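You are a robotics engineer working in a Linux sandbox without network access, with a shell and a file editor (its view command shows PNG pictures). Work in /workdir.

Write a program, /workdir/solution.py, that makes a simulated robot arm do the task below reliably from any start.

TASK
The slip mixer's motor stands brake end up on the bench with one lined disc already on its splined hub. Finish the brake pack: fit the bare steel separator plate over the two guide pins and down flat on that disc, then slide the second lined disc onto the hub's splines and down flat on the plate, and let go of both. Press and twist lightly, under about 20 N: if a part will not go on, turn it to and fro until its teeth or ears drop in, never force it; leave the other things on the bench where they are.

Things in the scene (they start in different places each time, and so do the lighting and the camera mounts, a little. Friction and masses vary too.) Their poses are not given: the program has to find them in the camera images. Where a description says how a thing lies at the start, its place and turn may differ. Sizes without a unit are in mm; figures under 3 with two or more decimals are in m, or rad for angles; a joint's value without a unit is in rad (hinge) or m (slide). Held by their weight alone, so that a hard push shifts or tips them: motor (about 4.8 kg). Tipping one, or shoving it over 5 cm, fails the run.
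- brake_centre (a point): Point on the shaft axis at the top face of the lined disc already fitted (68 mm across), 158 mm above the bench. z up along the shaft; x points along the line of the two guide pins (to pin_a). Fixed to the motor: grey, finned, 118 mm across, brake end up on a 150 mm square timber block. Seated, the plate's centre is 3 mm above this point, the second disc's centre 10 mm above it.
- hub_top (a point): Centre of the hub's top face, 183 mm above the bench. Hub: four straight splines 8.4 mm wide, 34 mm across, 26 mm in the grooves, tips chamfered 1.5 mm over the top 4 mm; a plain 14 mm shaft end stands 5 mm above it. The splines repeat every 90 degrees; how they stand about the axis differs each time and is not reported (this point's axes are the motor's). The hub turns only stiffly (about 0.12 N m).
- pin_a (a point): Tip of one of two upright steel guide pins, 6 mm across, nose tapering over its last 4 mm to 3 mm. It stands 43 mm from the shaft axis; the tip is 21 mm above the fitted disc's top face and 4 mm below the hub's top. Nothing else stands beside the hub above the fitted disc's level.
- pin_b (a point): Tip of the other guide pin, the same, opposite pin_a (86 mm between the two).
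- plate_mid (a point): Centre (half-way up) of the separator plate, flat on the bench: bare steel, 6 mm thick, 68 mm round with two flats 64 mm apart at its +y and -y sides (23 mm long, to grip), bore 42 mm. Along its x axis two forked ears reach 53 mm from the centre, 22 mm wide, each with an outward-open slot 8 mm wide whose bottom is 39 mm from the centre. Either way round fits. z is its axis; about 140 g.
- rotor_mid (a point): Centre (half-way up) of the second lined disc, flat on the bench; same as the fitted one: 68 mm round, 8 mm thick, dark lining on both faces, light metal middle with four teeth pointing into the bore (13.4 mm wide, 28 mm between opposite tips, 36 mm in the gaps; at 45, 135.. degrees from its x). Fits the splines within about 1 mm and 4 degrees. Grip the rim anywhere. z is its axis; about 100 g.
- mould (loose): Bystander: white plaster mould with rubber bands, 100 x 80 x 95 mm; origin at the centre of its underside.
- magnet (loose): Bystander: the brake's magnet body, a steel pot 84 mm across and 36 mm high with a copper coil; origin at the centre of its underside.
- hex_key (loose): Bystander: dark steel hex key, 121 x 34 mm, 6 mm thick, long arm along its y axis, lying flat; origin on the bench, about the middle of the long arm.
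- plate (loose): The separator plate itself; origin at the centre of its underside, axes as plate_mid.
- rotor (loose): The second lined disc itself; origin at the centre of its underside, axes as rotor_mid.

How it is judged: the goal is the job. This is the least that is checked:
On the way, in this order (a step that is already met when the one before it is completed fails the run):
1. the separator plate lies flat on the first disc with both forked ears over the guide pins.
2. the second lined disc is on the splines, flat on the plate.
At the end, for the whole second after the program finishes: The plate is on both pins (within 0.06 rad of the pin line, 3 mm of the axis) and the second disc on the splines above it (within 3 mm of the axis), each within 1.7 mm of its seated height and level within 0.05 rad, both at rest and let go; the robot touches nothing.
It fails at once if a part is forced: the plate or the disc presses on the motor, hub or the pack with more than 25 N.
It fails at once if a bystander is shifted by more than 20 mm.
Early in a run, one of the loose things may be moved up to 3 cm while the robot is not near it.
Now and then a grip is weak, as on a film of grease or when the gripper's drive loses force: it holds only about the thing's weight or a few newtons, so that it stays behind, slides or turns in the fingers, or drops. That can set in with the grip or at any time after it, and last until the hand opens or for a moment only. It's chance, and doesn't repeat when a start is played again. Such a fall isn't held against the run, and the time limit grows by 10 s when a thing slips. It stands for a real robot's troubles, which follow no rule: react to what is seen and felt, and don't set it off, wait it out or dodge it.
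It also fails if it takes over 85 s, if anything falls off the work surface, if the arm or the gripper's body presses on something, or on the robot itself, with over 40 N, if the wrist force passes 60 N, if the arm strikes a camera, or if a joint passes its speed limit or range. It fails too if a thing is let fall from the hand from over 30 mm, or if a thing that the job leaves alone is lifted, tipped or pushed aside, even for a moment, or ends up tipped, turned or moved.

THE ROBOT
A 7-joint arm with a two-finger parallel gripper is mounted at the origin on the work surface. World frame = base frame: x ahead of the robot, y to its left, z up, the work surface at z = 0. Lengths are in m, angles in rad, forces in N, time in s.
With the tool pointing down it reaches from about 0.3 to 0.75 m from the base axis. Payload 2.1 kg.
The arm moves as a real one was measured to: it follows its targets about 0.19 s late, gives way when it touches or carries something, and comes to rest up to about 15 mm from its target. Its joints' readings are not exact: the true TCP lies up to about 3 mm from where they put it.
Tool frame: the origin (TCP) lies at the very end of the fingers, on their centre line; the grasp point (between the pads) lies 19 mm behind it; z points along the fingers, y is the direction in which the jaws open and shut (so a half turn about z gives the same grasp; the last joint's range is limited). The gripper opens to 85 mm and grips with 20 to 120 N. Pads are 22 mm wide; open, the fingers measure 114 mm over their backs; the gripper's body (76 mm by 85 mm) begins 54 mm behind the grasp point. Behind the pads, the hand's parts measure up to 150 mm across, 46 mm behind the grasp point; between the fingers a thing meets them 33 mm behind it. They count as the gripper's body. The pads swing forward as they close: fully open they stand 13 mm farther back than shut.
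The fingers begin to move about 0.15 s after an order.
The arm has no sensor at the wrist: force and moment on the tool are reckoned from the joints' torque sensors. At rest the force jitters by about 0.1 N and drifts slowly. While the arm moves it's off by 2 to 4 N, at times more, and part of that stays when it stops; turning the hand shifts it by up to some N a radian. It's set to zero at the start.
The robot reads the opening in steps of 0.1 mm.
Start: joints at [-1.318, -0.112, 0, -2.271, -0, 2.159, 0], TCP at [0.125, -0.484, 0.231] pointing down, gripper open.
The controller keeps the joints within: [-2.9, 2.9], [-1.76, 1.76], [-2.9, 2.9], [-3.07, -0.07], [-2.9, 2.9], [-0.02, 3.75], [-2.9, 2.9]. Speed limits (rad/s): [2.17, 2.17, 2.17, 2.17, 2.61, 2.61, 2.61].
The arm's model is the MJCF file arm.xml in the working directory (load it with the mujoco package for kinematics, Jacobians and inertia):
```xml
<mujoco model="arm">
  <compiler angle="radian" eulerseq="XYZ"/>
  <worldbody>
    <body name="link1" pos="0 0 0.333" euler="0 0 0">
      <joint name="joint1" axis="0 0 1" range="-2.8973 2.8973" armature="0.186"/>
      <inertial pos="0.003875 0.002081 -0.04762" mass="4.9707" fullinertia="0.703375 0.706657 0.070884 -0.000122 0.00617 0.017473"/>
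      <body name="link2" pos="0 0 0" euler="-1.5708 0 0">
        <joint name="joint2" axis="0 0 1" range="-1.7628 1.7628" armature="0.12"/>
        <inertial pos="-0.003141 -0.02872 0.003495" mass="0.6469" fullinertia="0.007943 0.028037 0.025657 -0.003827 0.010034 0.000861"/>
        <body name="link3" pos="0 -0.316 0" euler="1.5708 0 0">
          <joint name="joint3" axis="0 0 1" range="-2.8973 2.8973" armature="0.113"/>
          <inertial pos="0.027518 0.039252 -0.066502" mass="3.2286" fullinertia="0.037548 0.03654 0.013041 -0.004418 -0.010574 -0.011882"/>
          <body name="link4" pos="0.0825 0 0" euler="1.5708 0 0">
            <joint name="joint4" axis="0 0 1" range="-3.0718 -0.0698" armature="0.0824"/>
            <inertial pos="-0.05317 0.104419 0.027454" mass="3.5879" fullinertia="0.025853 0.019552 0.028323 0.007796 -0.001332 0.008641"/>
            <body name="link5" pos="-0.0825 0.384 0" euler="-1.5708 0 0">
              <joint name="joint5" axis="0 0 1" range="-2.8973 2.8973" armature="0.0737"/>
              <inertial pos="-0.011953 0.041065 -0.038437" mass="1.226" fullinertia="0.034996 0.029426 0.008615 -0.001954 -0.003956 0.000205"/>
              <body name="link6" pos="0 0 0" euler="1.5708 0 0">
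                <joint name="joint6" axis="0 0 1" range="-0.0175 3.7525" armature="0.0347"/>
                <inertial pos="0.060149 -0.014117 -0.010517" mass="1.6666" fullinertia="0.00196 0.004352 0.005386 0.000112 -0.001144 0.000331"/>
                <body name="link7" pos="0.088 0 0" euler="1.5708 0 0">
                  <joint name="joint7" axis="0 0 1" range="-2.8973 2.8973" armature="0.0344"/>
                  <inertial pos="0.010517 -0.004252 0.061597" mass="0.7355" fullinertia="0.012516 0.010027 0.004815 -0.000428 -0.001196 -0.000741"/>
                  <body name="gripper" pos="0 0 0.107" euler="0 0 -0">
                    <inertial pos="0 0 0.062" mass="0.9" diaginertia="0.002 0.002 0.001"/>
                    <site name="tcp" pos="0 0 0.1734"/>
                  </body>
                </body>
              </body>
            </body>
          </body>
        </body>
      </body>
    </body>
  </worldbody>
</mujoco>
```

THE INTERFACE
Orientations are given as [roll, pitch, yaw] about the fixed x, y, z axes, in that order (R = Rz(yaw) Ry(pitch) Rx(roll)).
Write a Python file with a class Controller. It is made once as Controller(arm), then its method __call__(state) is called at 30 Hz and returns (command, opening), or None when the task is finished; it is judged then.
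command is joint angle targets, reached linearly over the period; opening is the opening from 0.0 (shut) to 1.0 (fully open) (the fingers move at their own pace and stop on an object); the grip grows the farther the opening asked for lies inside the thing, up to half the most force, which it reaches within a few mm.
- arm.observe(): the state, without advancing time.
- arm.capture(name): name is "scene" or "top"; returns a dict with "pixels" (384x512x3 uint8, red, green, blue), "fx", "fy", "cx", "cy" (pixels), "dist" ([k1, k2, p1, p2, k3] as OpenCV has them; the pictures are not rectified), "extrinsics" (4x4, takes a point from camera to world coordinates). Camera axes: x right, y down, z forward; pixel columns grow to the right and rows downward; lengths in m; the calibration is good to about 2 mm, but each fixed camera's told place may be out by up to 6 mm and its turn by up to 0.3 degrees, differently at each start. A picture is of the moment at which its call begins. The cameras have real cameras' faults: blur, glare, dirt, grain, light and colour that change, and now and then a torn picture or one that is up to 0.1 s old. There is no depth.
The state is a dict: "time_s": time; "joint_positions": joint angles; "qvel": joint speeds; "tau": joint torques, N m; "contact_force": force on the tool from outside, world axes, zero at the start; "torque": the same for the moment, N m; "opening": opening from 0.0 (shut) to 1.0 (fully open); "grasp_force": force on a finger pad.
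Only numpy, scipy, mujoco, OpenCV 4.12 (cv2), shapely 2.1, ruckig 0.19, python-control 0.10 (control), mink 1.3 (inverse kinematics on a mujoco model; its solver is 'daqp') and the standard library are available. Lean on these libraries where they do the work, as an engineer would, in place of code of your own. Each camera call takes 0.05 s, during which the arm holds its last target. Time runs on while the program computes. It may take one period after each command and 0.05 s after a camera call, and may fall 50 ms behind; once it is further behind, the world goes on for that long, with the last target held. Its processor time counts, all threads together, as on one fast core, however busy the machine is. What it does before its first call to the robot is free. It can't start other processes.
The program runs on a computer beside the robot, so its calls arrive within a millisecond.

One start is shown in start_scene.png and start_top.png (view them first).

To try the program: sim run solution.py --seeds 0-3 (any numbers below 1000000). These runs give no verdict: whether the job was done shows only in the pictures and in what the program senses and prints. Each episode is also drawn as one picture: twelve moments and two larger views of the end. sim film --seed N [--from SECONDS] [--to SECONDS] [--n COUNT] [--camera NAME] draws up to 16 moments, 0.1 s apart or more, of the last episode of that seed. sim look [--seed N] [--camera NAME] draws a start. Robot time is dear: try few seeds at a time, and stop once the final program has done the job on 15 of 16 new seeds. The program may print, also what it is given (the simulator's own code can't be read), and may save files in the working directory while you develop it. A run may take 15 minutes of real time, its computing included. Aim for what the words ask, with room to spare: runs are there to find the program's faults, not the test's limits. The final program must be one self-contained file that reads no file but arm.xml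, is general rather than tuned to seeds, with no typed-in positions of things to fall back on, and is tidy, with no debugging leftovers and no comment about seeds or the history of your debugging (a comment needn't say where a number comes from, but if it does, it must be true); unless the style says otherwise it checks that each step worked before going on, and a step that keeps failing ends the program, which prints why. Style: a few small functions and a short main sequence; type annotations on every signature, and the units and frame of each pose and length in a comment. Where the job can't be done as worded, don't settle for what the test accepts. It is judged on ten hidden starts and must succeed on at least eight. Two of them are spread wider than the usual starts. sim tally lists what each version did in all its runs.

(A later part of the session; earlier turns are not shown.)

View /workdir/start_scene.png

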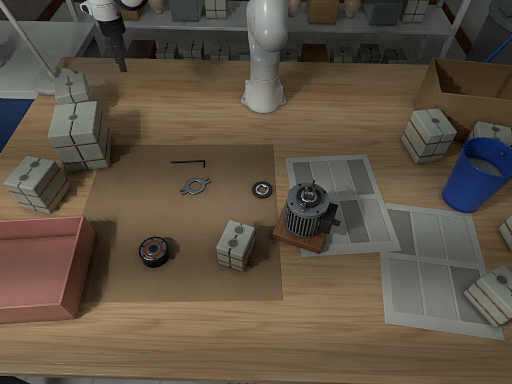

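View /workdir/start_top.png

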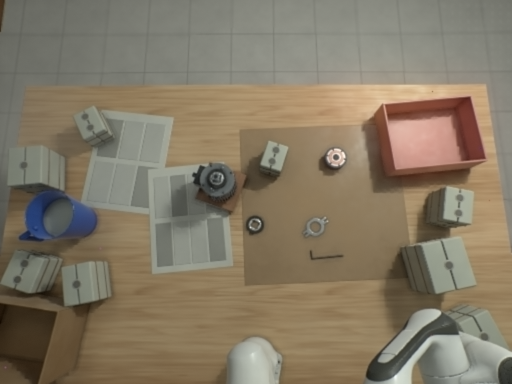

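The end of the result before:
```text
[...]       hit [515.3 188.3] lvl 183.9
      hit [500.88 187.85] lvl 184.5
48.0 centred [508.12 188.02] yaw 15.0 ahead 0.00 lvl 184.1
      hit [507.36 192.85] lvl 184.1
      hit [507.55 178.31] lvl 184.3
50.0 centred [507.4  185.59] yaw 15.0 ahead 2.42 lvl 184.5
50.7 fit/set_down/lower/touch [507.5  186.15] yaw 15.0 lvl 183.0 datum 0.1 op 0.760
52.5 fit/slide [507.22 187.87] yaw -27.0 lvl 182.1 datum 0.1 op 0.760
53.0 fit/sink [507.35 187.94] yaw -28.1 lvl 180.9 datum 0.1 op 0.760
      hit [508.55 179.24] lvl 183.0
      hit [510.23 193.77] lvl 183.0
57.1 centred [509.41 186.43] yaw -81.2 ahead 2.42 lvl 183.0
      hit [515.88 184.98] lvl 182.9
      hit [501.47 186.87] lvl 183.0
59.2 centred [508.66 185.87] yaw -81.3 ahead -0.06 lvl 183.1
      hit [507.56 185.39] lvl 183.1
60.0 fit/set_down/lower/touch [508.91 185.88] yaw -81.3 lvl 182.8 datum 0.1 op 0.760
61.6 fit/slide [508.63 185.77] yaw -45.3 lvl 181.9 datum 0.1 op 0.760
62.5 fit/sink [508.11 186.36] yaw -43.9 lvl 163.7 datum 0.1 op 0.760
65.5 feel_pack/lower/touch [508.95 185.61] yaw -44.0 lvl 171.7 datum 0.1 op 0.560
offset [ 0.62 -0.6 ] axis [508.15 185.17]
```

```bash
cd /workdir; cat > dev/ed.py <<'E'
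class Ed:
    def __init__(s,f='/workdir/solution.py'): s.f=f; s.s=open(f).read()
    def rep(s,a,b):
        assert s.s.count(a)==1,(s.s.count(a),a); s.s=s.s.replace(a,b)
    def between(s,a,b,new):
        i=s.s.index(a); j=s.s.index(b,i); s.s=s.s[:i]+new+s.s[j:]
    def save(s): open(s.f,'w').write(s.s)
E
PYTHONPATH=dev python - <<'E'
from ed import Ed
e=Ed(); rep,between=e.rep,e.between
rep("KI, KP = 6.0, 0.9\n",""); rep("(KI if self.press else 2.0)","(6.0 if self.press else 2.0)"); rep("(KP if self.press else 0.9)","0.9")
rep('''def find_motor(views: list[View]) -> Array:
    """Flat pose of the motor, yaw along the pin line."""''','''def find_motor(views: list[View]) -> Array:
    """Flat pose of the motor as each view has it, with a common yaw along the pin line."""''')
rep("    return np.r_[poses[:, :2].mean(0), wrap(np.average(poses[:, 2], weights=weights) + quarter, np.pi)]\n","    poses[:, 2] = np.average(poses[:, 2], weights=weights) + quarter\n    return poses\n")
rep('''    def find(self, part''','''    def merge(self, poses: Array, good: Array) -> Array:
        """One flat pose from each camera's, of which those marked `good` can be trusted."""
        if good.all():
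            self.offsets = poses - poses.mean(0)
        return (poses - self.offsets)[good].mean(0)

    def find(self, part''')
rep('''        if good.all():
            self.offsets = poses - poses.mean(0)
        return (poses - self.offsets)[good].mean(0), [view''','''        return self.merge(poses, good), [view''')
rep("self.motor = find_motor(eyes.look(5))  # flat pose, as seen","self.motor = eyes.merge(find_motor(eyes.look(5)), np.ones(2, bool))  # flat pose, as seen")
between("    def fetch(","    def put_back",'''    def approach(self, part: Part) -> Steps:
        """Hover over `part` and look again. Returns its flat pose."""
        pose, views = yield from self.sight(part)
        for _ in range(2):
            yaw = self.easy_yaw(pose if part is PLATE else np.r_[pose[:2], clearest_yaw(views, pose[:2])])
            away = self.motor[:2] - pose[:2]
            if np.linalg.norm(away) < 0.065 + abs(away @ turn(yaw)) @ [0.03, 0.075] / np.linalg.norm(away):
                raise Failed(f"the {part.name} lies too close to the motor to be gripped")
            yield from self.travel(np.r_[pose[:2], HOVER_LEVEL, yaw])
            area = pose[:2] + grid(-0.11, 0.11, -0.11, 0.11, CELL)
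            try:
                again, views = self.eyes.find(part, self.eyes.look(), area, self.motor)
            except Failed:  # only the top camera could see it, and the arm is in its way
                break
            if np.linalg.norm(again[:2] - pose[:2]) < 0.003 and abs(wrap(again[2] - pose[2], part.symmetry)) < 0.1:
                break
            print(f"the {part.name} has moved")
            pose = again
        return pose

    def fetch(self, part: Part) -> Steps:
        """Pick `part` off the bench, with the fingertips level with its underside."""
        hand = self.hand
        pose = yield from self.approach(part)
        yaw = hand.goal[3]
        for aside in (0.0, 0.005, -0.005):  # m along the jaws, if a finger comes down on the part
            yield from hand.move([*(pose[:2] + aside * heading(yaw + np.pi / 2)), 0.001, yaw], FAST)
            if not (yield from hand.lower(-0.01)):
                raise Failed("the bench was not felt")
            if hand.level < part.thickness - 0.0015:
                break
            yield from hand.rise(0.001, NEAR)
        swing = tips_behind(1.0) - tips_behind(part.opening)  # m, forward as the fingers close
        yield from hand.rise(hand.pose[2] + swing + 0.0007, NEAR)
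        yield from hand.grip(part)
        hand.datum += hand.level
        self.source, self.teeth = hand.pose.copy(), wrap(pose[2] - hand.pose[3], part.symmetry)

''')
rep("self.source + [0, 0, 0.045, 0]","self.source + [0, 0, 0.055, 0]")
between("    def slide(self","    def set_down",'''    def slide(self, part: Part, xy: Array, yaw: float) -> Steps:
        """Press `part` lightly while taking it to `xy` and `yaw`. True as soon as it drops."""
        hand, rest, sag = self.hand, self.hand.level, self.hand.sag.copy()

        def dropped() -> bool:
            return hand.level < rest - 0.0022

        def dropped_or_binding() -> bool:
            return dropped() or abs(hand.lag[5]) > 0.004 + 0.06 * part.twist

        hand.press = SEARCH_FORCE
        yield from hand.move([*xy, 0.0, yaw], (0.015, part.twist), dropped_or_binding)
        hand.press, hand.sag = 0.0, sag  # what it took to overcome the rubbing is not needed now
        hand.stop()
        return dropped()

    def sink(self, part: Part) -> Steps:
        """Press `part` down as far as it goes, giving way sideways. True if it reaches its seat."""
        hand, levels = self.hand, deque([np.inf], maxlen=15)
        hand.press = SEARCH_FORCE
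        while levels[0] - hand.level > 0.0004 and hand.level > part.seat - 0.005:
            levels.append(hand.level)
            hand.press = np.clip(hand.press + 22 * (TOUCH[0] + hand.velocity[2]), 1.0, SEAT_FORCE)
            hand.goal += 0.1 * (hand.pose - hand.goal)
            yield from hand.wait()
        hand.press = 0.0
        hand.stop()
        return hand.level < part.seat + 0.003

''')
between("        if hand.level > SHAFT_LEVEL - 0.002:","    def note_centred",'''        if hand.level < SHAFT_LEVEL - 0.002:
            return False
        for ahead in (0.007, -0.007):  # m; it is on top of the shaft, or has slid in the fingers
            if (yield from self.slide(part, self.axis + ahead * heading(self.pin_yaw), self.pin_yaw)):
                return (yield from self.set_down(part))
        raise Askew(f"the {part.name} will not pass the shaft end")

    def halve(self, direction: Array, reach: float) -> Steps:
        """Feel for a stop within `reach` (m) either way along `direction`, and go midway.

        Returns the distance (m) between the stops.
        """
        hand, start, stops = self.hand, self.hand.goal.copy(), []
        for side in (1, -1):
            stop = yield from hand.touch(np.r_[hand.goal[:2] + side * reach * direction, start[2]])
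            if stop is None:
                yield from hand.touch(start[:3])
                raise Failed("the part meets nothing sideways")
            stops.append((stop - start)[:2] @ direction)
        yield from hand.move(start + np.r_[np.mean(stops) * direction, 0.0, 0.0], NEAR)
        return stops[0] - stops[1]

    def centre(self, part: Part) -> Steps:
        """Feel the shaft end from four sides with the bore, and stop midway."""
        for direction in turn(self.hand.goal[3] + self.teeth).T:
            span = yield from self.halve(direction, 2 * part.play + 0.005)
        if part is DISC and abs(span - 2 * part.play) > 0.003:
            raise Failed("the disc has shifted in the fingers")
        self.note_centred()

''')
rep("(stop - start)[:2] @ direction","(stop[:2] - start[:2]) @ direction")
between("    def fit(self","    def feel_pack",'''    def fit(self, part: Part) -> Steps:
        """Work the held part down onto its seat."""
        hand, height = self.hand, 0.0
        if (yield from self.land(part)):
            if part is PLATE:  # the middle of its play on the pins places the axis for the disc
                yield from hand.rise(hand.pose[2] + 0.002, NEAR)
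                yield from self.halve(heading(hand.goal[3] + np.pi / 2), 0.007)
                self.note_centred()
                yield from self.sink(part)
            return
        for side in (1, -1, 1, -1):
            if hand.level < HUB_LEVEL - 0.008:
                raise Failed(f"the {part.name} sticks part way down")
            first, *others = self.pin_yaw + side * np.array(part.sweep)
            height = max(height, hand.pose[2] + 0.0018)  # m, TCP: just clear of what it rested on
            yield from hand.rise(height, NEAR)
            yield from hand.move([*hand.goal[:3], first], NEAR)
            yield from self.centre(part)
            yield from hand.move([*self.axis, height, first], NEAR)
            if (yield from self.set_down(part)):
                return
            for yaw in others:
                while (yield from self.slide(part, self.axis, yaw)):
                    if (yield from self.sink(part)):
                        return
        raise Failed(f"the {part.name} will not drop in")

''')
rep('''    def touch(self, shift: Any) -> Steps:
        """Creep by `shift` (m) until stopped. Returns the point reached, or None if nothing was met."""
        direction = np.array(shift) / np.linalg.norm(shift)
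''','''    def touch(self, target: Array) -> Steps:
        """Creep to `target` (x, y, z) until stopped. Returns the point reached, or None if nothing was met."""
        direction = (target - self.goal[:3]) / (np.linalg.norm(target - self.goal[:3]) + 1e-9)
''')
rep("self.move(self.goal + np.r_[shift, 0.0], TOUCH, blocked)","self.move([*target, self.goal[3]], TOUCH, blocked)")
rep("self.touch([0, 0, min(level - self.level, -0.001)])","self.touch(self.goal[:3] - [0, 0, max(self.level - level, 0.0)])")
e.save()
m=Ed('/workdir/dev/m1.py'); m.rep("lambda v:S.motor+np.r_[S.cam+r.normal(0,.001,2),r.normal(0,.007)]","lambda v:np.array([S.motor+np.r_[S.cam+r.normal(0,.001,2),r.normal(0,.007)]]*2)")
m.rep("S.advance(.7 if area is Z.WORKSPACE else .2)","S.advance(.3 if area is Z.WORKSPACE else .1)")
m.rep("'centre' in b['tag'] and 'centre' not in a['tag']","'centre' in b['tag'] and 'centre' not in a['tag']"); m.save()
m=Ed('/workdir/dev/mock.py'); m.rep(' noslip_iterations="2"',''); m.save()
m=Ed('/workdir/dev/an.py'); m.rep("if a['tag'].endswith('centre'):","if a['tag'].endswith('halve') and 'halve' not in b['tag']:"); m.rep("  C=C[1::2]\n",""); m.rep("'centre' in a['tag'] and","'halve' in a['tag'] and"); m.save()
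E
export OMP_NUM_THREADS=1 OPENBLAS_NUM_THREADS=1; time python dev/m1.py 0-11;  python dev/m1.py 20-43 weak
cd dev; python - <<'E'
from common import *
import sys; sys.path.insert(0,'/workdir'); from solution import View
d=load(0); 
for n,box in (('top',(395,170,512,330)),('scene',(0,50,130,220))):
    x0,y0,x1,y1=box; save(f'/workdir/data/{n}.png',np.hstack([ortho(d[n],.1,.8,-.8,-.35,z,.001) for z in (0,.1,.2)]))
cv2.imwrite('/workdir/data/b.png',np.vstack([cv2.imread(f'/workdir/data/{n}.png') for n in('top','scene')]))
E
```

View /workdir/data/b.png

```text
0 True t=49.7 peak 11.5 side 5.6 centres 2 vmax 0.58 -0.7 plate; -0.7 disc; done; 
1 True t=44.1 peak 11.1 side 5.9 centres 1 vmax 0.59 -1.1 plate; -1.4 disc; done; 
2 True t=53.2 peak 12.3 side 7.6 centres 2 vmax 0.55 -1.5 plate; the disc has moved; -1.3 disc; done; 
3 True t=45.0 peak 13.7 side 13.3 centres 1 vmax 0.52 -0.9 plate; -1.0 disc; done; 
4 True t=41.8 peak 11.5 side 5.4 centres 1 vmax 0.66 -1.2 plate; the disc has moved; -0.8 disc; done; 
5 True t=53.7 peak 13.0 side 8.0 centres 2 vmax 0.56 -0.8 plate; -0.5 disc; done; 
6 False t=39.0 peak 0.0 side 0.0 centres 0 vmax 0.36 no firm grip on the plate; no firm grip on the plate; no firm grip on the plate; no firm grip on the plate; no firm grip on the plate; giving up: the plate could not be fitted; 
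7 True t=53.0 peak 11.5 side 6.0 centres 2 vmax 0.47 -1.5 plate; -1.1 disc; done; 
8 True t=52.5 peak 11.3 side 8.2 centres 2 vmax 0.48 -1.2 plate; -0.9 disc; done; 
9 True t=50.2 peak 11.9 side 8.6 centres 2 vmax 0.51 -1.1 plate; -1.3 disc; done; 
10 True t=46.7 peak 10.0 side 7.0 centres 1 vmax 0.47 -1.6 plate; -1.5 disc; done; 
11 True t=47.3 peak 10.6 side 8.1 centres 2 vmax 0.50 -0.8 plate; -0.9 disc; done; 
20 True t=59.9 peak 12.6 side 11.6 centres 3 vmax 0.47 -1.3 plate; [weak 40.4 1.0 2.0 fit/centre/halve/touch]; -1.4 disc; done; 
21 True t=48.5 peak 9.8 side 7.3 centres 2 vmax 0.54 -0.6 plate; [weak 36.8 0.3 0.6 fit/centre/halve]; -0.4 disc; done; 
22 True t=57.1 peak 11.4 side 5.8 centres 2 vmax 0.66 -1.2 plate; [weak 31.3 1.0 1.0 fetch/grip]; no firm grip on the disc; -0.8 disc; done; 
23 False t=56.5 peak 22.5 side 17.0 centres 1 vmax 0.50 -0.7 plate; [weak 35.7 0.3 0.6 fit/centre/halve/touch]; the disc slipped out of the fingers; +18.4 disc; no firm grip on the disc; +18.4 disc; no firm grip on the disc; +18.4 disc; no firm grip on the disc; +18.4 disc; no firm grip on the disc; +16.3 disc; giving up: the disc could not be fitted; 
24 True t=56.8 peak 12.9 side 10.7 centres 2 vmax 0.54 -1.2 plate; [weak 30.6 1.0 0.6 fetch/grip]; no firm grip on the disc; the disc has moved; -1.1 disc; done; 
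25 True t=69.4 peak 14.7 side 12.8 centres 3 vmax 0.66 -1.3 plate; [weak 34.3 99.0 3.0 fit/centre/halve/touch]; +17.3 disc; -1.7 disc; done; 
26 True t=48.3 peak 11.1 side 6.0 centres 2 vmax 0.56 -0.7 plate; [weak 36.7 0.3 1.0 fit/centre/halve/touch]; -0.6 disc; done; 
27 True t=53.8 peak 10.3 side 7.6 centres 2 vmax 0.48 [weak 7.6 0.3 3.0 fetch/grip]; no firm grip on the plate; -1.1 plate; -1.5 disc; done; 
28 True t=48.8 peak 10.3 side 6.8 centres 2 vmax 0.58 [weak 8.3 1.0 0.6 fit/land/travel]; -1.3 plate; -1.0 disc; done; 
29 True t=56.9 peak 11.9 side 9.9 centres 2 vmax 0.56 -0.8 plate; [weak 30.1 99.0 1.0 fetch/grip]; no firm grip on the disc; -1.6 disc; done; 
30 True t=52.5 peak 11.9 side 8.8 centres 1 vmax 0.72 -1.3 plate; the disc has moved; [weak 28.6 0.3 0.6 fetch/grip]; no firm grip on the disc; -1.3 disc; done; 
31 True t=50.2 peak 10.3 side 6.0 centres 1 vmax 0.59 -1.3 plate; [weak 26.8 1.0 0.6 fetch/grip]; no firm grip on the disc; -1.0 disc; done; 
32 True t=55.7 peak 10.4 side 9.8 centres 2 vmax 0.58 -1.1 plate; [weak 30.6 0.3 2.0 fetch/grip]; no firm grip on the disc; -1.1 disc; done; 
33 True t=51.3 peak 12.0 side 8.3 centres 2 vmax 0.47 [weak 11.2 0.3 3.0 fit/land/travel]; -1.6 plate; -1.1 disc; done; 
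34 True t=48.5 peak 12.0 side 8.2 centres 1 vmax 0.64 -1.2 plate; the disc has moved; the disc has moved; [weak 41.1 0.3 2.0 fit/set_down/lower/touch]; -0.9 disc; done; 
35 False t=70.0 peak 18.3 side 12.3 centres 2 vmax 0.47 -1.7 plate; [weak 40.9 1.0 2.0 fit/slide]; the disc sticks part way down; +17.5 disc; the disc slipped out of the fingers; +14.4 disc; no firm grip on the disc; +4.5 disc; no firm grip on the disc; +4.7 disc; no firm grip on the disc; +4.8 disc; giving up: the disc could not be fitted; 
36 True t=56.7 peak 13.2 side 8.4 centres 2 vmax 0.46 -1.3 plate; [weak 30.5 99.0 1.0 fetch/grip]; no firm grip on the disc; -1.2 disc; done; 
37 True t=49.8 peak 10.5 side 8.4 centres 2 vmax 0.54 [weak 10.6 1.0 0.6 fit/land/travel]; -1.1 plate; -1.0 disc; done; 
38 True t=45.6 peak 9.9 side 8.3 centres 1 vmax 0.57 -1.6 plate; [weak 36.9 0.3 1.0 fit/centre/halve]; -0.8 disc; done; 
39 True t=52.0 peak 12.4 side 7.5 centres 1 vmax 0.50 -1.0 plate; [weak 26.6 99.0 3.0 fetch/grip]; no firm grip on the disc; -0.4 disc; done; 
40 True t=52.6 peak 10.6 side 6.7 centres 1 vmax 0.47 -1.4 plate; [weak 27.1 99.0 2.0 fetch/grip]; no firm grip on the disc; -1.1 disc; done; 
41 True t=54.7 peak 11.0 side 8.2 centres 2 vmax 0.61 -1.0 plate; [weak 30.3 99.0 2.0 fetch/grip]; no firm grip on the disc; -0.6 disc; done; 
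42 False t=63.1 peak 13.3 side 6.0 centres 2 vmax 0.46 -1.7 plate; [weak 32.5 99.0 3.0 fit/land/travel]; +24.4 disc; no firm grip on the disc; +21.5 disc; no firm grip on the disc; +21.4 disc; no firm grip on the disc; +21.6 disc; no firm grip on the disc; +21.4 disc; giving up: the disc could not be fitted; 
43 True t=56.0 peak 11.1 side 7.7 centres 1 vmax 0.66 [weak 8.2 1.0 0.6 fetch/grip]; no firm grip on the plate; -1.3 plate; the disc has moved; -1.1 disc; done; 

real	1m8.008s
user	4m8.904s
sys	0m0.741s
```

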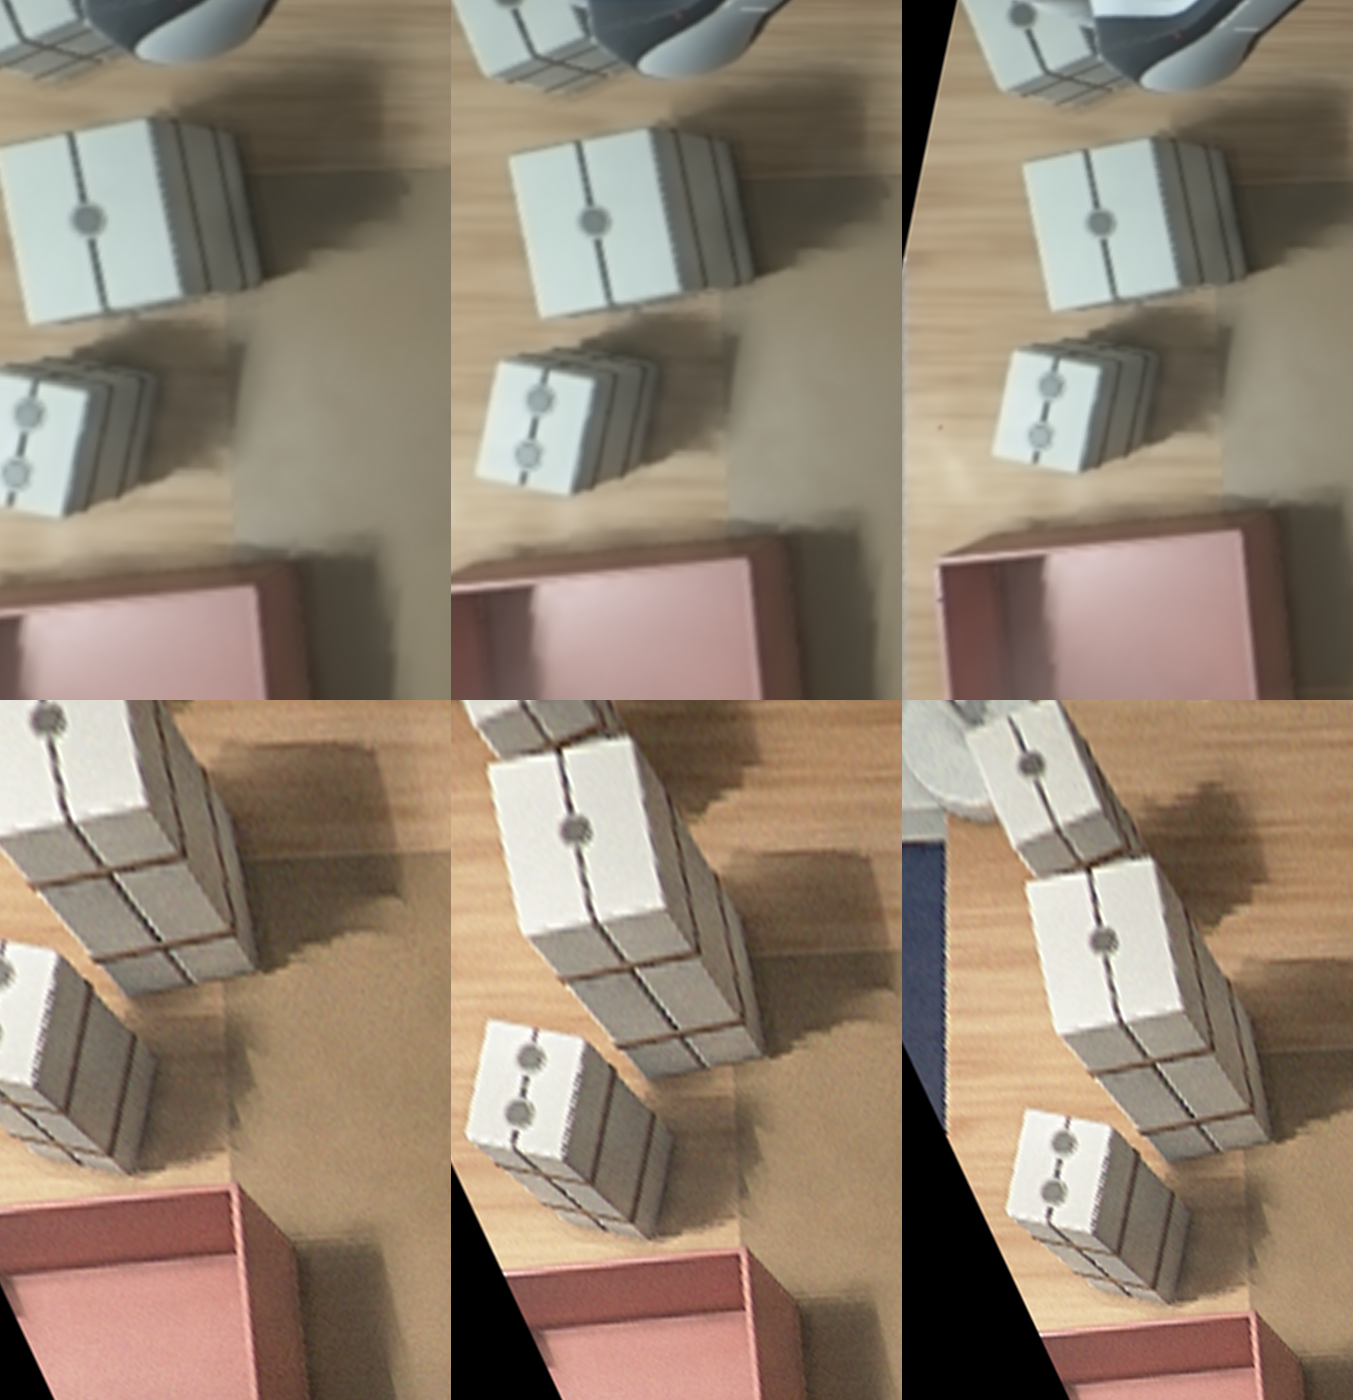

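```bash
cd /workdir; cat > dev/an2.py <<'E'
import pickle,numpy as np,sys
np.set_printoptions(precision=1,suppress=True,linewidth=190)
L=pickle.load(open(f'data/mock{sys.argv[1]}.pkl','rb')); k=sys.argv[2]; t0,t1=map(float,sys.argv[3:5]); print('==',sys.argv[1])
for a,b in zip(L,L[1:]):
    if a['tag']!=b['tag'] and t0<a['time_s']<t1: print(f"{a['time_s']:.1f} {a['tag']:30s} lvl {a['level']*1e3:.1f} op {a['opening']:.3f} gf {a['grasp_force']:.0f}",'hand',(a['pose'][:2]-a['motor'][:2])*1e3,round(a['pose'][3]*57.3),'part',(a[k][:3]-np.r_[a['motor'][:2],0])*1e3,a[k][3:]*57.3,a['F'])
E
python dev/an2.py 6 plate 0 16; python dev/an2.py 23 disc 34 48; python dev/an2.py 35 disc 40 66; python dev/an2.py 42 disc 32 54
```

```text
== 6
4.3 fetch/approach/travel          lvl 125.6 op 1.000 gf 0 hand [  54.7 -514.5] 30 part [  57.6 -519.8   -0. ] [30.  0.] [0. 0. 0.]
5.8 fetch                          lvl 17.2 op 1.000 gf 0 hand [  55.1 -514.4] 31 part [  57.6 -519.8   -0. ] [30.  0.] [0. 0. 0.]
6.7 fetch/lower/touch              lvl 1.3 op 1.000 gf 0 hand [  54.7 -514. ] 31 part [  57.6 -519.8   -0. ] [30.  0.] [-1.3 -0.3  1.5]
7.3 fetch/rise                     lvl 10.4 op 1.000 gf 0 hand [  54.5 -513.9] 31 part [  57.6 -519.8   -0. ] [30.  0.] [0. 0. 0.]
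8.1 fetch/grip                     lvl 6.6 op 0.601 gf 1 hand [  57.1 -514.9] 31 part [  58.8 -518.7    0. ] [30.4  0. ] [ 1.4 -1.6  9.5]
8.6 release                        lvl 7.5 op 1.000 gf 0 hand [  54.3 -513.1] 31 part [  61.4 -524.4   -0. ] [30.  0.] [0. 0. 0.]
9.8                                lvl 234.8 op 1.000 gf 0 hand [  54.  -512.8] 31 part [  61.4 -524.4   -0. ] [30.  0.] [0. 0. 0.]
11.6 fetch/approach/travel          lvl 123.2 op 1.000 gf 0 hand [  59.5 -517.6] 28 part [  61.4 -524.4   -0. ] [30.  0.] [0. 0. 0.]
13.1 fetch                          lvl 15.9 op 1.000 gf 0 hand [  59.4 -517.8] 28 part [  61.4 -524.4   -0. ] [30.  0.] [0. 0. 0.]
14.0 fetch/lower/touch              lvl 1.3 op 1.000 gf 0 hand [  59.  -517.6] 28 part [  61.4 -524.4   -0. ] [30.  0.] [-1.8  2.1  3.6]
14.6 fetch/rise                     lvl 10.3 op 1.000 gf 0 hand [  58.8 -517.5] 28 part [  61.4 -524.4   -0. ] [30.  0.] [0. 0. 0.]
15.4 fetch/grip                     lvl 6.4 op 0.603 gf 3 hand [  61.2 -519. ] 28 part [  62.  -524.4   -0. ] [28.4  0. ] [ 1.  -1.  10.5]
15.9 release                        lvl 7.5 op 1.000 gf 0 hand [  58.2 -516.8] 28 part [  65.1 -531.6   -0. ] [28.2  0. ] [0. 0. 0.]
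== 23
34.4 fit/centre/halve               lvl 183.7 op 0.757 gf 60 hand [ 4.1 -1. ] 18 part [  1.5  -1.2 183.2] [123.1   0.2] [ 0.2 -0.5 -1. ]
36.0 fit/centre/halve/touch         lvl 185.8 op 0.771 gf 1 hand [ 6.9 -5.8] 18 part [  2.5  -6.  181.8] [120.3   5.7] [-0.9  1.2  0.2]
36.1 fit/centre/halve               lvl 186.1 op 0.772 gf 1 hand [ 7.  -5.8] 18 part [  2.5  -5.9 181.7] [120.2   6.5] [-1.1  1.5  0.1]
36.5 release                        lvl 191.9 op 1.000 gf 0 hand [ 8.1 -6.9] 18 part [  2.3  -5.7 181.2] [121.4   8.5] [0. 0. 0.]
36.7 feel_pack/rise                 lvl 193.5 op 1.000 gf 0 hand [ 7.2 -5.7] 18 part [  2.3  -5.7 181.2] [121.4   8.5] [0. 0. 0.]
37.3 feel_pack                      lvl 199.0 op 0.560 gf 0 hand [ 3.6 -2.8] 18 part [  2.4  -5.7 181.2] [121.4   8.5] [0. 0. 0.]
38.1 feel_pack/lower/touch          lvl 190.5 op 0.561 gf 1 hand [ 3.2 -1.4] 18 part [  2.8  -6.5 182.9] [121.4   0.3] [-0.1  1.2  1.8]
38.6 feel_pack/rise                 lvl 195.0 op 0.560 gf 0 hand [ 3.2 -1.4] 18 part [  2.4  -5.8 181.2] [120.9   7.8] [0. 0. 0.]
39.0 regrip/release                 lvl 204.5 op 1.000 gf 0 hand [ 3.3 -1.3] 18 part [  2.4  -5.8 181.2] [120.9   7.8] [0. 0. 0.]
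39.7 regrip/rise                    lvl 187.8 op 1.000 gf 0 hand [ 3.2 -1.4] 18 part [  2.4  -5.8 181.2] [120.9   7.8] [0. 0. 0.]
40.5 regrip/grip                    lvl 181.0 op 0.601 gf 1 hand [ 3.1 -0.3] 18 part [  1.9  -5.3 181.7] [121.7  22.6] [ 0.9 -1.6  0.9]
41.0 release                        lvl 188.4 op 1.000 gf 0 hand [ 3.  -1.4] 18 part [  2.   -5.4 181.9] [122.  24.] [0. 0. 0.]
41.2 feel_pack/rise                 lvl 189.1 op 1.000 gf 0 hand [ 3.2 -1.3] 18 part [  2.   -5.4 181.9] [122.   23.8] [0. 0. 0.]
41.8 feel_pack                      lvl 198.6 op 0.560 gf 0 hand [ 2.6 -0.9] 18 part [  2.   -5.4 181.8] [122.1  20.4] [0. 0. 0.]
42.5 feel_pack/lower/touch          lvl 190.9 op 0.561 gf 1 hand [ 3.1 -1.3] 18 part [  2.5  -6.  182.7] [121.5   1.4] [-0.3  0.4  0.5]
43.0 feel_pack/rise                 lvl 194.7 op 0.560 gf 0 hand [ 3.1 -1.3] 18 part [  2.3  -5.8 181.2] [121.   8.] [0. 0. 0.]
43.5 regrip/release                 lvl 204.3 op 1.000 gf 0 hand [ 3.3 -1.2] 18 part [  2.3  -5.8 181.2] [121.   8.] [0. 0. 0.]
44.2 regrip/rise                    lvl 187.7 op 1.000 gf 0 hand [ 3.1 -1.3] 18 part [  2.3  -5.8 181.2] [121.    8.1] [0. 0. 0.]
45.0 regrip/grip                    lvl 181.3 op 0.601 gf 1 hand [3.  0.2] 18 part [  1.9  -5.3 181.6] [121.6  22.1] [ 1.1 -1.4  0.9]
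45.4 release                        lvl 188.6 op 1.000 gf 0 hand [ 3.  -1.5] 18 part [  1.9  -5.4 181.8] [122.1  23.7] [0. 0. 0.]
45.7 feel_pack/rise                 lvl 189.1 op 1.000 gf 0 hand [ 3.1 -1.5] 18 part [  1.9  -5.4 181.8] [122.2  23.5] [0. 0. 0.]
46.2 feel_pack                      lvl 197.7 op 0.560 gf 0 hand [ 2.5 -1.7] 18 part [  1.9  -5.3 181.5] [121.9  15.2] [0. 0. 0.]
47.0 feel_pack/lower/touch          lvl 190.9 op 0.561 gf 1 hand [ 3.3 -1.4] 18 part [  2.7  -6.3 182.7] [121.4   1.5] [-0.2  0.9  1.2]
47.4 feel_pack/rise                 lvl 194.7 op 0.560 gf 0 hand [ 3.3 -1.4] 18 part [  2.3  -5.8 181.2] [120.7   8. ] [0. 0. 0.]
47.9 regrip/release                 lvl 204.3 op 1.000 gf 0 hand [ 3.4 -1.3] 18 part [  2.3  -5.8 181.2] [120.7   8.1] [0. 0. 0.]
== 35
41.1 fit/slide                      lvl 181.4 op 0.764 gf 2 hand [-0.  -0.5] 60 part [ -0.   -0.1 183. ] [135.2   0. ] [0.2 0.5 4.7]
42.4 fit/sink                       lvl 167.2 op 0.759 gf 60 hand [-1.4 -1.2] 58 part [ -1.   -0.2 183. ] [133.7   0. ] [-1.8 -0.2  9.1]
45.5 fit/slide                      lvl 166.9 op 0.760 gf 60 hand [0.3 0.5] -13 part [  1.2  -0.  182.9] [61.7  0.4] [-0.8  0.1  3.3]
46.0 release                        lvl 174.2 op 1.000 gf 0 hand [1.4 1.2] -13 part [  2.6   1.2 181.1] [62.5 18.1] [0. 0. 0.]
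46.3 feel_pack/rise                 lvl 188.7 op 1.000 gf 0 hand [6.2 1.4] -13 part [  2.6   1.2 181.1] [62.5 18.2] [0. 0. 0.]
46.9 feel_pack                      lvl 200.7 op 0.560 gf 0 hand [1.5 0.5] -13 part [  2.6   1.2 181. ] [62.5 18.2] [0. 0. 0.]
47.7 feel_pack/lower/touch          lvl 190.2 op 0.560 gf 0 hand [0.2 0. ] -13 part [  2.8   1.3 182.8] [61.5  1.8] [0. 0. 0.]
48.1 feel_pack/rise                 lvl 193.2 op 0.560 gf 0 hand [0.8 0.3] -13 part [  2.7   1.2 181.8] [61.7 11.1] [-0.1  0.2  0.4]
48.6 regrip/release                 lvl 203.1 op 1.000 gf 0 hand [0.3 0.1] -13 part [  2.5   1.1 181.1] [62.8 17.4] [0. 0. 0.]
49.3 regrip/rise                    lvl 187.8 op 1.000 gf 0 hand [0.2 0.1] -13 part [  2.5   1.1 181.1] [62.8 17.4] [0. 0. 0.]
50.1 regrip/grip                    lvl 183.1 op 0.761 gf 60 hand [0.9 2.3] -13 part [  2.5   1.1 181. ] [63.  17.7] [-2.5  1.7  6.5]
51.4 fit/land/travel                lvl 193.5 op 0.748 gf 60 hand [ 0.6 -1.5] 34 part [  2.1  -0.6 190.5] [110.8  18.7] [ 0.  0. -1.]
51.7 fit/land/set_down/lower/touch  lvl 191.9 op 0.742 gf 60 hand [ 0.1 -1.3] 34 part [  1.5  -0.2 188.7] [111.1  18.8] [ 0.  0. -1.]
52.2 release                        lvl 197.3 op 1.000 gf 0 hand [ 0.1 -0.8] 34 part [ -1.8   4.  180. ] [97.1 28.4] [0. 0. 0.]
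52.3 feel_pack/rise                 lvl 197.2 op 1.000 gf 0 hand [ 0.3 -0.6] 35 part [ -1.8   4.  180. ] [97.1 28.4] [0. 0. 0.]
52.9 feel_pack                      lvl 199.8 op 0.560 gf 0 hand [ 0.1 -0.5] 34 part [ -1.8   4.  180. ] [97.1 28.4] [0. 0. 0.]
53.9 feel_pack/lower/touch          lvl 186.4 op 0.562 gf 2 hand [ 0.7 -0.6] 34 part [ -5.4   5.2 181.9] [103.4  10.9] [ 0.4 -3.4  6.5]
54.3 feel_pack/rise                 lvl 189.6 op 0.560 gf 0 hand [ 0.9 -0.5] 34 part [ -4.6   4.3 180.3] [98.9 30.4] [0. 0. 0.]
54.8 regrip/release                 lvl 199.9 op 1.000 gf 0 hand [ 0.7 -0.6] 34 part [ -4.6   4.3 180.3] [98.9 30.4] [0. 0. 0.]
55.5 regrip/rise                    lvl 184.7 op 1.000 gf 0 hand [ 0.6 -0.7] 34 part [ -4.6   4.3 180.3] [98.9 30.4] [0. 0. 0.]
56.3 regrip/grip                    lvl 175.9 op 0.601 gf 1 hand [0.7 0.3] 34 part [ -3.6   5.3 181.2] [97.1 34.4] [-0.1  1.3  0.7]
56.8 release                        lvl 184.7 op 1.000 gf 0 hand [ 0.8 -0.6] 34 part [ -3.5   5.4 181.1] [97.2 33.9] [0. 0. 0.]
57.0 feel_pack/rise                 lvl 187.4 op 1.000 gf 0 hand [ 0.8 -0.6] 34 part [ -3.5   5.4 181.1] [97.2 33.9] [0. 0. 0.]
57.6 feel_pack                      lvl 199.6 op 0.560 gf 0 hand [0.2 0.1] 34 part [ -3.5   5.4 181.1] [97.2 33.9] [0. 0. 0.]
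59.0 feel_pack/lower/touch          lvl 176.5 op 0.561 gf 1 hand [0.7 0.4] 34 part [ -3.4   5.7 181.2] [96.8 35.2] [-0.9  0.6  2.3]
59.5 feel_pack/rise                 lvl 179.7 op 0.560 gf 0 hand [0.8 0.5] 34 part [ -3.2   5.7 181. ] [97.3 34.6] [0. 0. 0.]
60.0 regrip/release                 lvl 190.2 op 1.000 gf 0 hand [0.8 0.5] 34 part [ -3.2   5.7 181. ] [97.3 34.6] [0. 0. 0.]
60.7 regrip/rise                    lvl 174.8 op 1.000 gf 0 hand [0.6 0.4] 34 part [ -3.2   5.7 181. ] [97.3 34.6] [0. 0. 0.]
61.5 regrip/grip                    lvl 170.2 op 0.609 gf 0 hand [-2.2  6.3] 35 part [ -3.    6.3 181. ] [98.  35.4] [-10.6   8.7  10.6]
61.9 release                        lvl 173.5 op 1.000 gf 0 hand [ 1.5 -2. ] 34 part [ -3.   6. 181.] [98.  34.8] [0. 0. 0.]
62.3 feel_pack/rise                 lvl 185.8 op 1.000 gf 0 hand [ 3.3 -3.6] 34 part [ -3.   6. 181.] [98.  34.8] [0. 0. 0.]
62.8 feel_pack                      lvl 199.5 op 0.560 gf 0 hand [ 1.1 -0.7] 34 part [ -3.1   6.  181. ] [98.  34.8] [0. 0. 0.]
64.3 feel_pack/lower/touch          lvl 176.7 op 0.561 gf 1 hand [ 0.5 -0.3] 34 part [ -3.1   6.  180.9] [97.9 34.9] [-1.7 -0.9  5.3]
64.7 feel_pack/rise                 lvl 179.9 op 0.560 gf 0 hand [ 0.8 -0.2] 34 part [ -3.1   6.1 181. ] [97.9 34.8] [0. 0. 0.]
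65.2 regrip/release                 lvl 190.4 op 1.000 gf 0 hand [ 0.7 -0.3] 34 part [ -3.1   6.1 181. ] [98.  34.8] [0. 0. 0.]
65.9 regrip/rise                    lvl 174.9 op 1.000 gf 0 hand [ 0.4 -0.4] 34 part [ -3.1   6.1 181. ] [98.  34.8] [0. 0. 0.]
== 42
33.6 fit/land/travel                lvl 194.9 op 0.764 gf 3 hand [-1.  -2.2] 29 part [ -0.2  -0.6 195. ] [37.4  0. ] [ 0. -0. -1.]
34.5 fit/land/set_down/lower/touch  lvl 182.7 op 0.764 gf 3 hand [-1.6 -2.4] 29 part [ -0.9  -0.8 183. ] [37.3  0.1] [-0.8 -0.5  1.4]
34.9 fit/rise                       lvl 184.4 op 0.764 gf 3 hand [-1.4 -2.3] 29 part [ -0.6  -0.8 184.7] [37.3  0.2] [ 0.  0. -1.]
36.1 fit                            lvl 184.3 op 0.764 gf 3 hand [-1.6 -2.4] 77 part [ -1.1  -0.7 184.6] [85.4  0.2] [ 0. -0. -1.]
37.7 fit/centre/halve/touch         lvl 184.5 op 0.764 gf 3 hand [-2.5 -8.6] 77 part [ -2.   -6.9 184.7] [85.5  0.1] [ 0.8  1.9 -1.3]
38.3 fit/centre/halve               lvl 184.3 op 0.764 gf 3 hand [-1.7 -1.1] 77 part [ -1.1   0.6 184.5] [85.6  0.1] [-0.  0. -1.]
39.8 fit/centre/halve/touch         lvl 184.3 op 0.764 gf 3 hand [ 6.4 -2.8] 77 part [  6.9  -1.  183.4] [84.7  0.7] [-2.8  0.1 -0.6]
40.3 fit/centre/halve               lvl 185.4 op 0.763 gf 3 hand [-0.6 -1.8] 77 part [ -0.3  -0.6 184.3] [83.5  0.7] [ 0.  0. -1.]
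40.7 fit                            lvl 184.9 op 0.763 gf 3 hand [-0.6 -1.5] 77 part [ -0.4  -0.7 183.8] [83.6  0.7] [ 0.  0. -1.]
41.0 fit/set_down/lower/touch       lvl 183.8 op 0.763 gf 3 hand [-0.5 -1.4] 77 part [ -0.2  -0.7 183. ] [83.5  0.1] [-0.7 -0.5  3. ]
41.8 fit/slide                      lvl 181.7 op 0.763 gf 3 hand [-0.8 -1.7] 62 part [ -0.7  -0.9 183. ] [69.9  0. ] [-0.8  0.4  0. ]
43.4 fit/sink                       lvl 162.2 op 0.766 gf 3 hand [-2.6 -2.4] 61 part [ -2.2  -1.1 182.7] [68.2  2.4] [-1.6  0.7  8.2]
43.9 release                        lvl 169.9 op 1.000 gf 0 hand [-1.3 -1.9] 61 part [ -4.7  -1.8 179.9] [73.1 28.3] [0. 0. 0.]
44.3 feel_pack/rise                 lvl 184.2 op 1.000 gf 0 hand [ 1.  -1.3] 61 part [ -4.7  -1.9 179.8] [73.3 27.8] [0. 0. 0.]
44.8 feel_pack                      lvl 199.8 op 0.560 gf 0 hand [ 0.7 -1.4] 61 part [ -4.7  -1.9 179.8] [73.3 27.8] [0. 0. 0.]
45.2 feel_pack/lower/touch          lvl 196.5 op 0.561 gf 1 hand [ 1.1 -1.2] 61 part [ -5.2  -2.6 180.2] [73.9 24.4] [ 0.3 -0.7  2.9]
45.7 feel_pack/rise                 lvl 200.4 op 0.560 gf 0 hand [ 1.9 -0.9] 61 part [ -4.9  -2.5 179.8] [74.8 27.8] [0. 0. 0.]
46.2 regrip/release                 lvl 210.1 op 1.000 gf 0 hand [ 1.6 -1. ] 61 part [ -4.9  -2.5 179.8] [74.8 27.8] [0. 0. 0.]
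46.9 regrip/rise                    lvl 194.5 op 1.000 gf 0 hand [ 1.4 -1.1] 61 part [ -4.9  -2.5 179.8] [74.8 27.8] [0. 0. 0.]
47.7 regrip/grip                    lvl 185.5 op 0.601 gf 0 hand [ 1.2 -1.1] 61 part [ -6.1  -1.7 180.2] [71.7 28.6] [-0.6  0.3  0.7]
48.1 release                        lvl 194.6 op 1.000 gf 0 hand [ 1.  -1.1] 61 part [ -6.1  -1.6 179.9] [72.2 27.9] [0. 0. 0.]
48.3 feel_pack/rise                 lvl 194.7 op 1.000 gf 0 hand [ 1.1 -1.1] 61 part [ -6.1  -1.6 179.9] [72.2 27.9] [0. 0. 0.]
48.9 feel_pack                      lvl 199.5 op 0.560 gf 0 hand [-0.5 -1.6] 61 part [ -6.1  -1.6 179.9] [72.2 27.9] [0. 0. 0.]
49.6 feel_pack/lower/touch          lvl 193.9 op 0.562 gf 2 hand [ 0.4 -1.4] 61 part [ -6.1  -1.6 179.9] [72.2 27.4] [0. 0. 0.]
50.0 feel_pack/rise                 lvl 197.3 op 0.560 gf 0 hand [ 0.8 -1.5] 61 part [ -6.1  -1.6 179.9] [72.4 27.9] [0. 0. 0.]
50.5 regrip/release                 lvl 207.2 op 1.000 gf 0 hand [ 0.6 -1.6] 61 part [ -6.1  -1.6 179.9] [72.4 27.9] [0. 0. 0.]
51.2 regrip/rise                    lvl 191.4 op 1.000 gf 0 hand [ 0.7 -1.4] 61 part [ -6.1  -1.6 179.9] [72.4 27.9] [0. 0. 0.]
52.0 regrip/grip                    lvl 182.7 op 0.600 gf 0 hand [ 0.2 -0.8] 61 part [ -6.   -2.1 181.9] [69.8 31.9] [-0.5 -0.1  0.8]
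52.5 release                        lvl 192.1 op 1.000 gf 0 hand [ 0.4 -1.2] 61 part [ -6.   -1.5 179.9] [72.1 27.9] [0. 0. 0.]
52.7 feel_pack/rise                 lvl 192.3 op 1.000 gf 0 hand [ 0.4 -1.2] 61 part [ -6.   -1.5 179.9] [72.1 27.9] [0. 0. 0.]
53.2 feel_pack                      lvl 199.3 op 0.560 gf 0 hand [-0.7 -1.6] 61 part [ -6.   -1.5 179.9] [72.1 27.9] [0. 0. 0.]
53.9 feel_pack/lower/touch          lvl 193.7 op 0.562 gf 2 hand [ 0.5 -1.4] 61 part [ -6.1  -1.5 180. ] [72.1 27. ] [ 1.7 -1.7  4.1]
```

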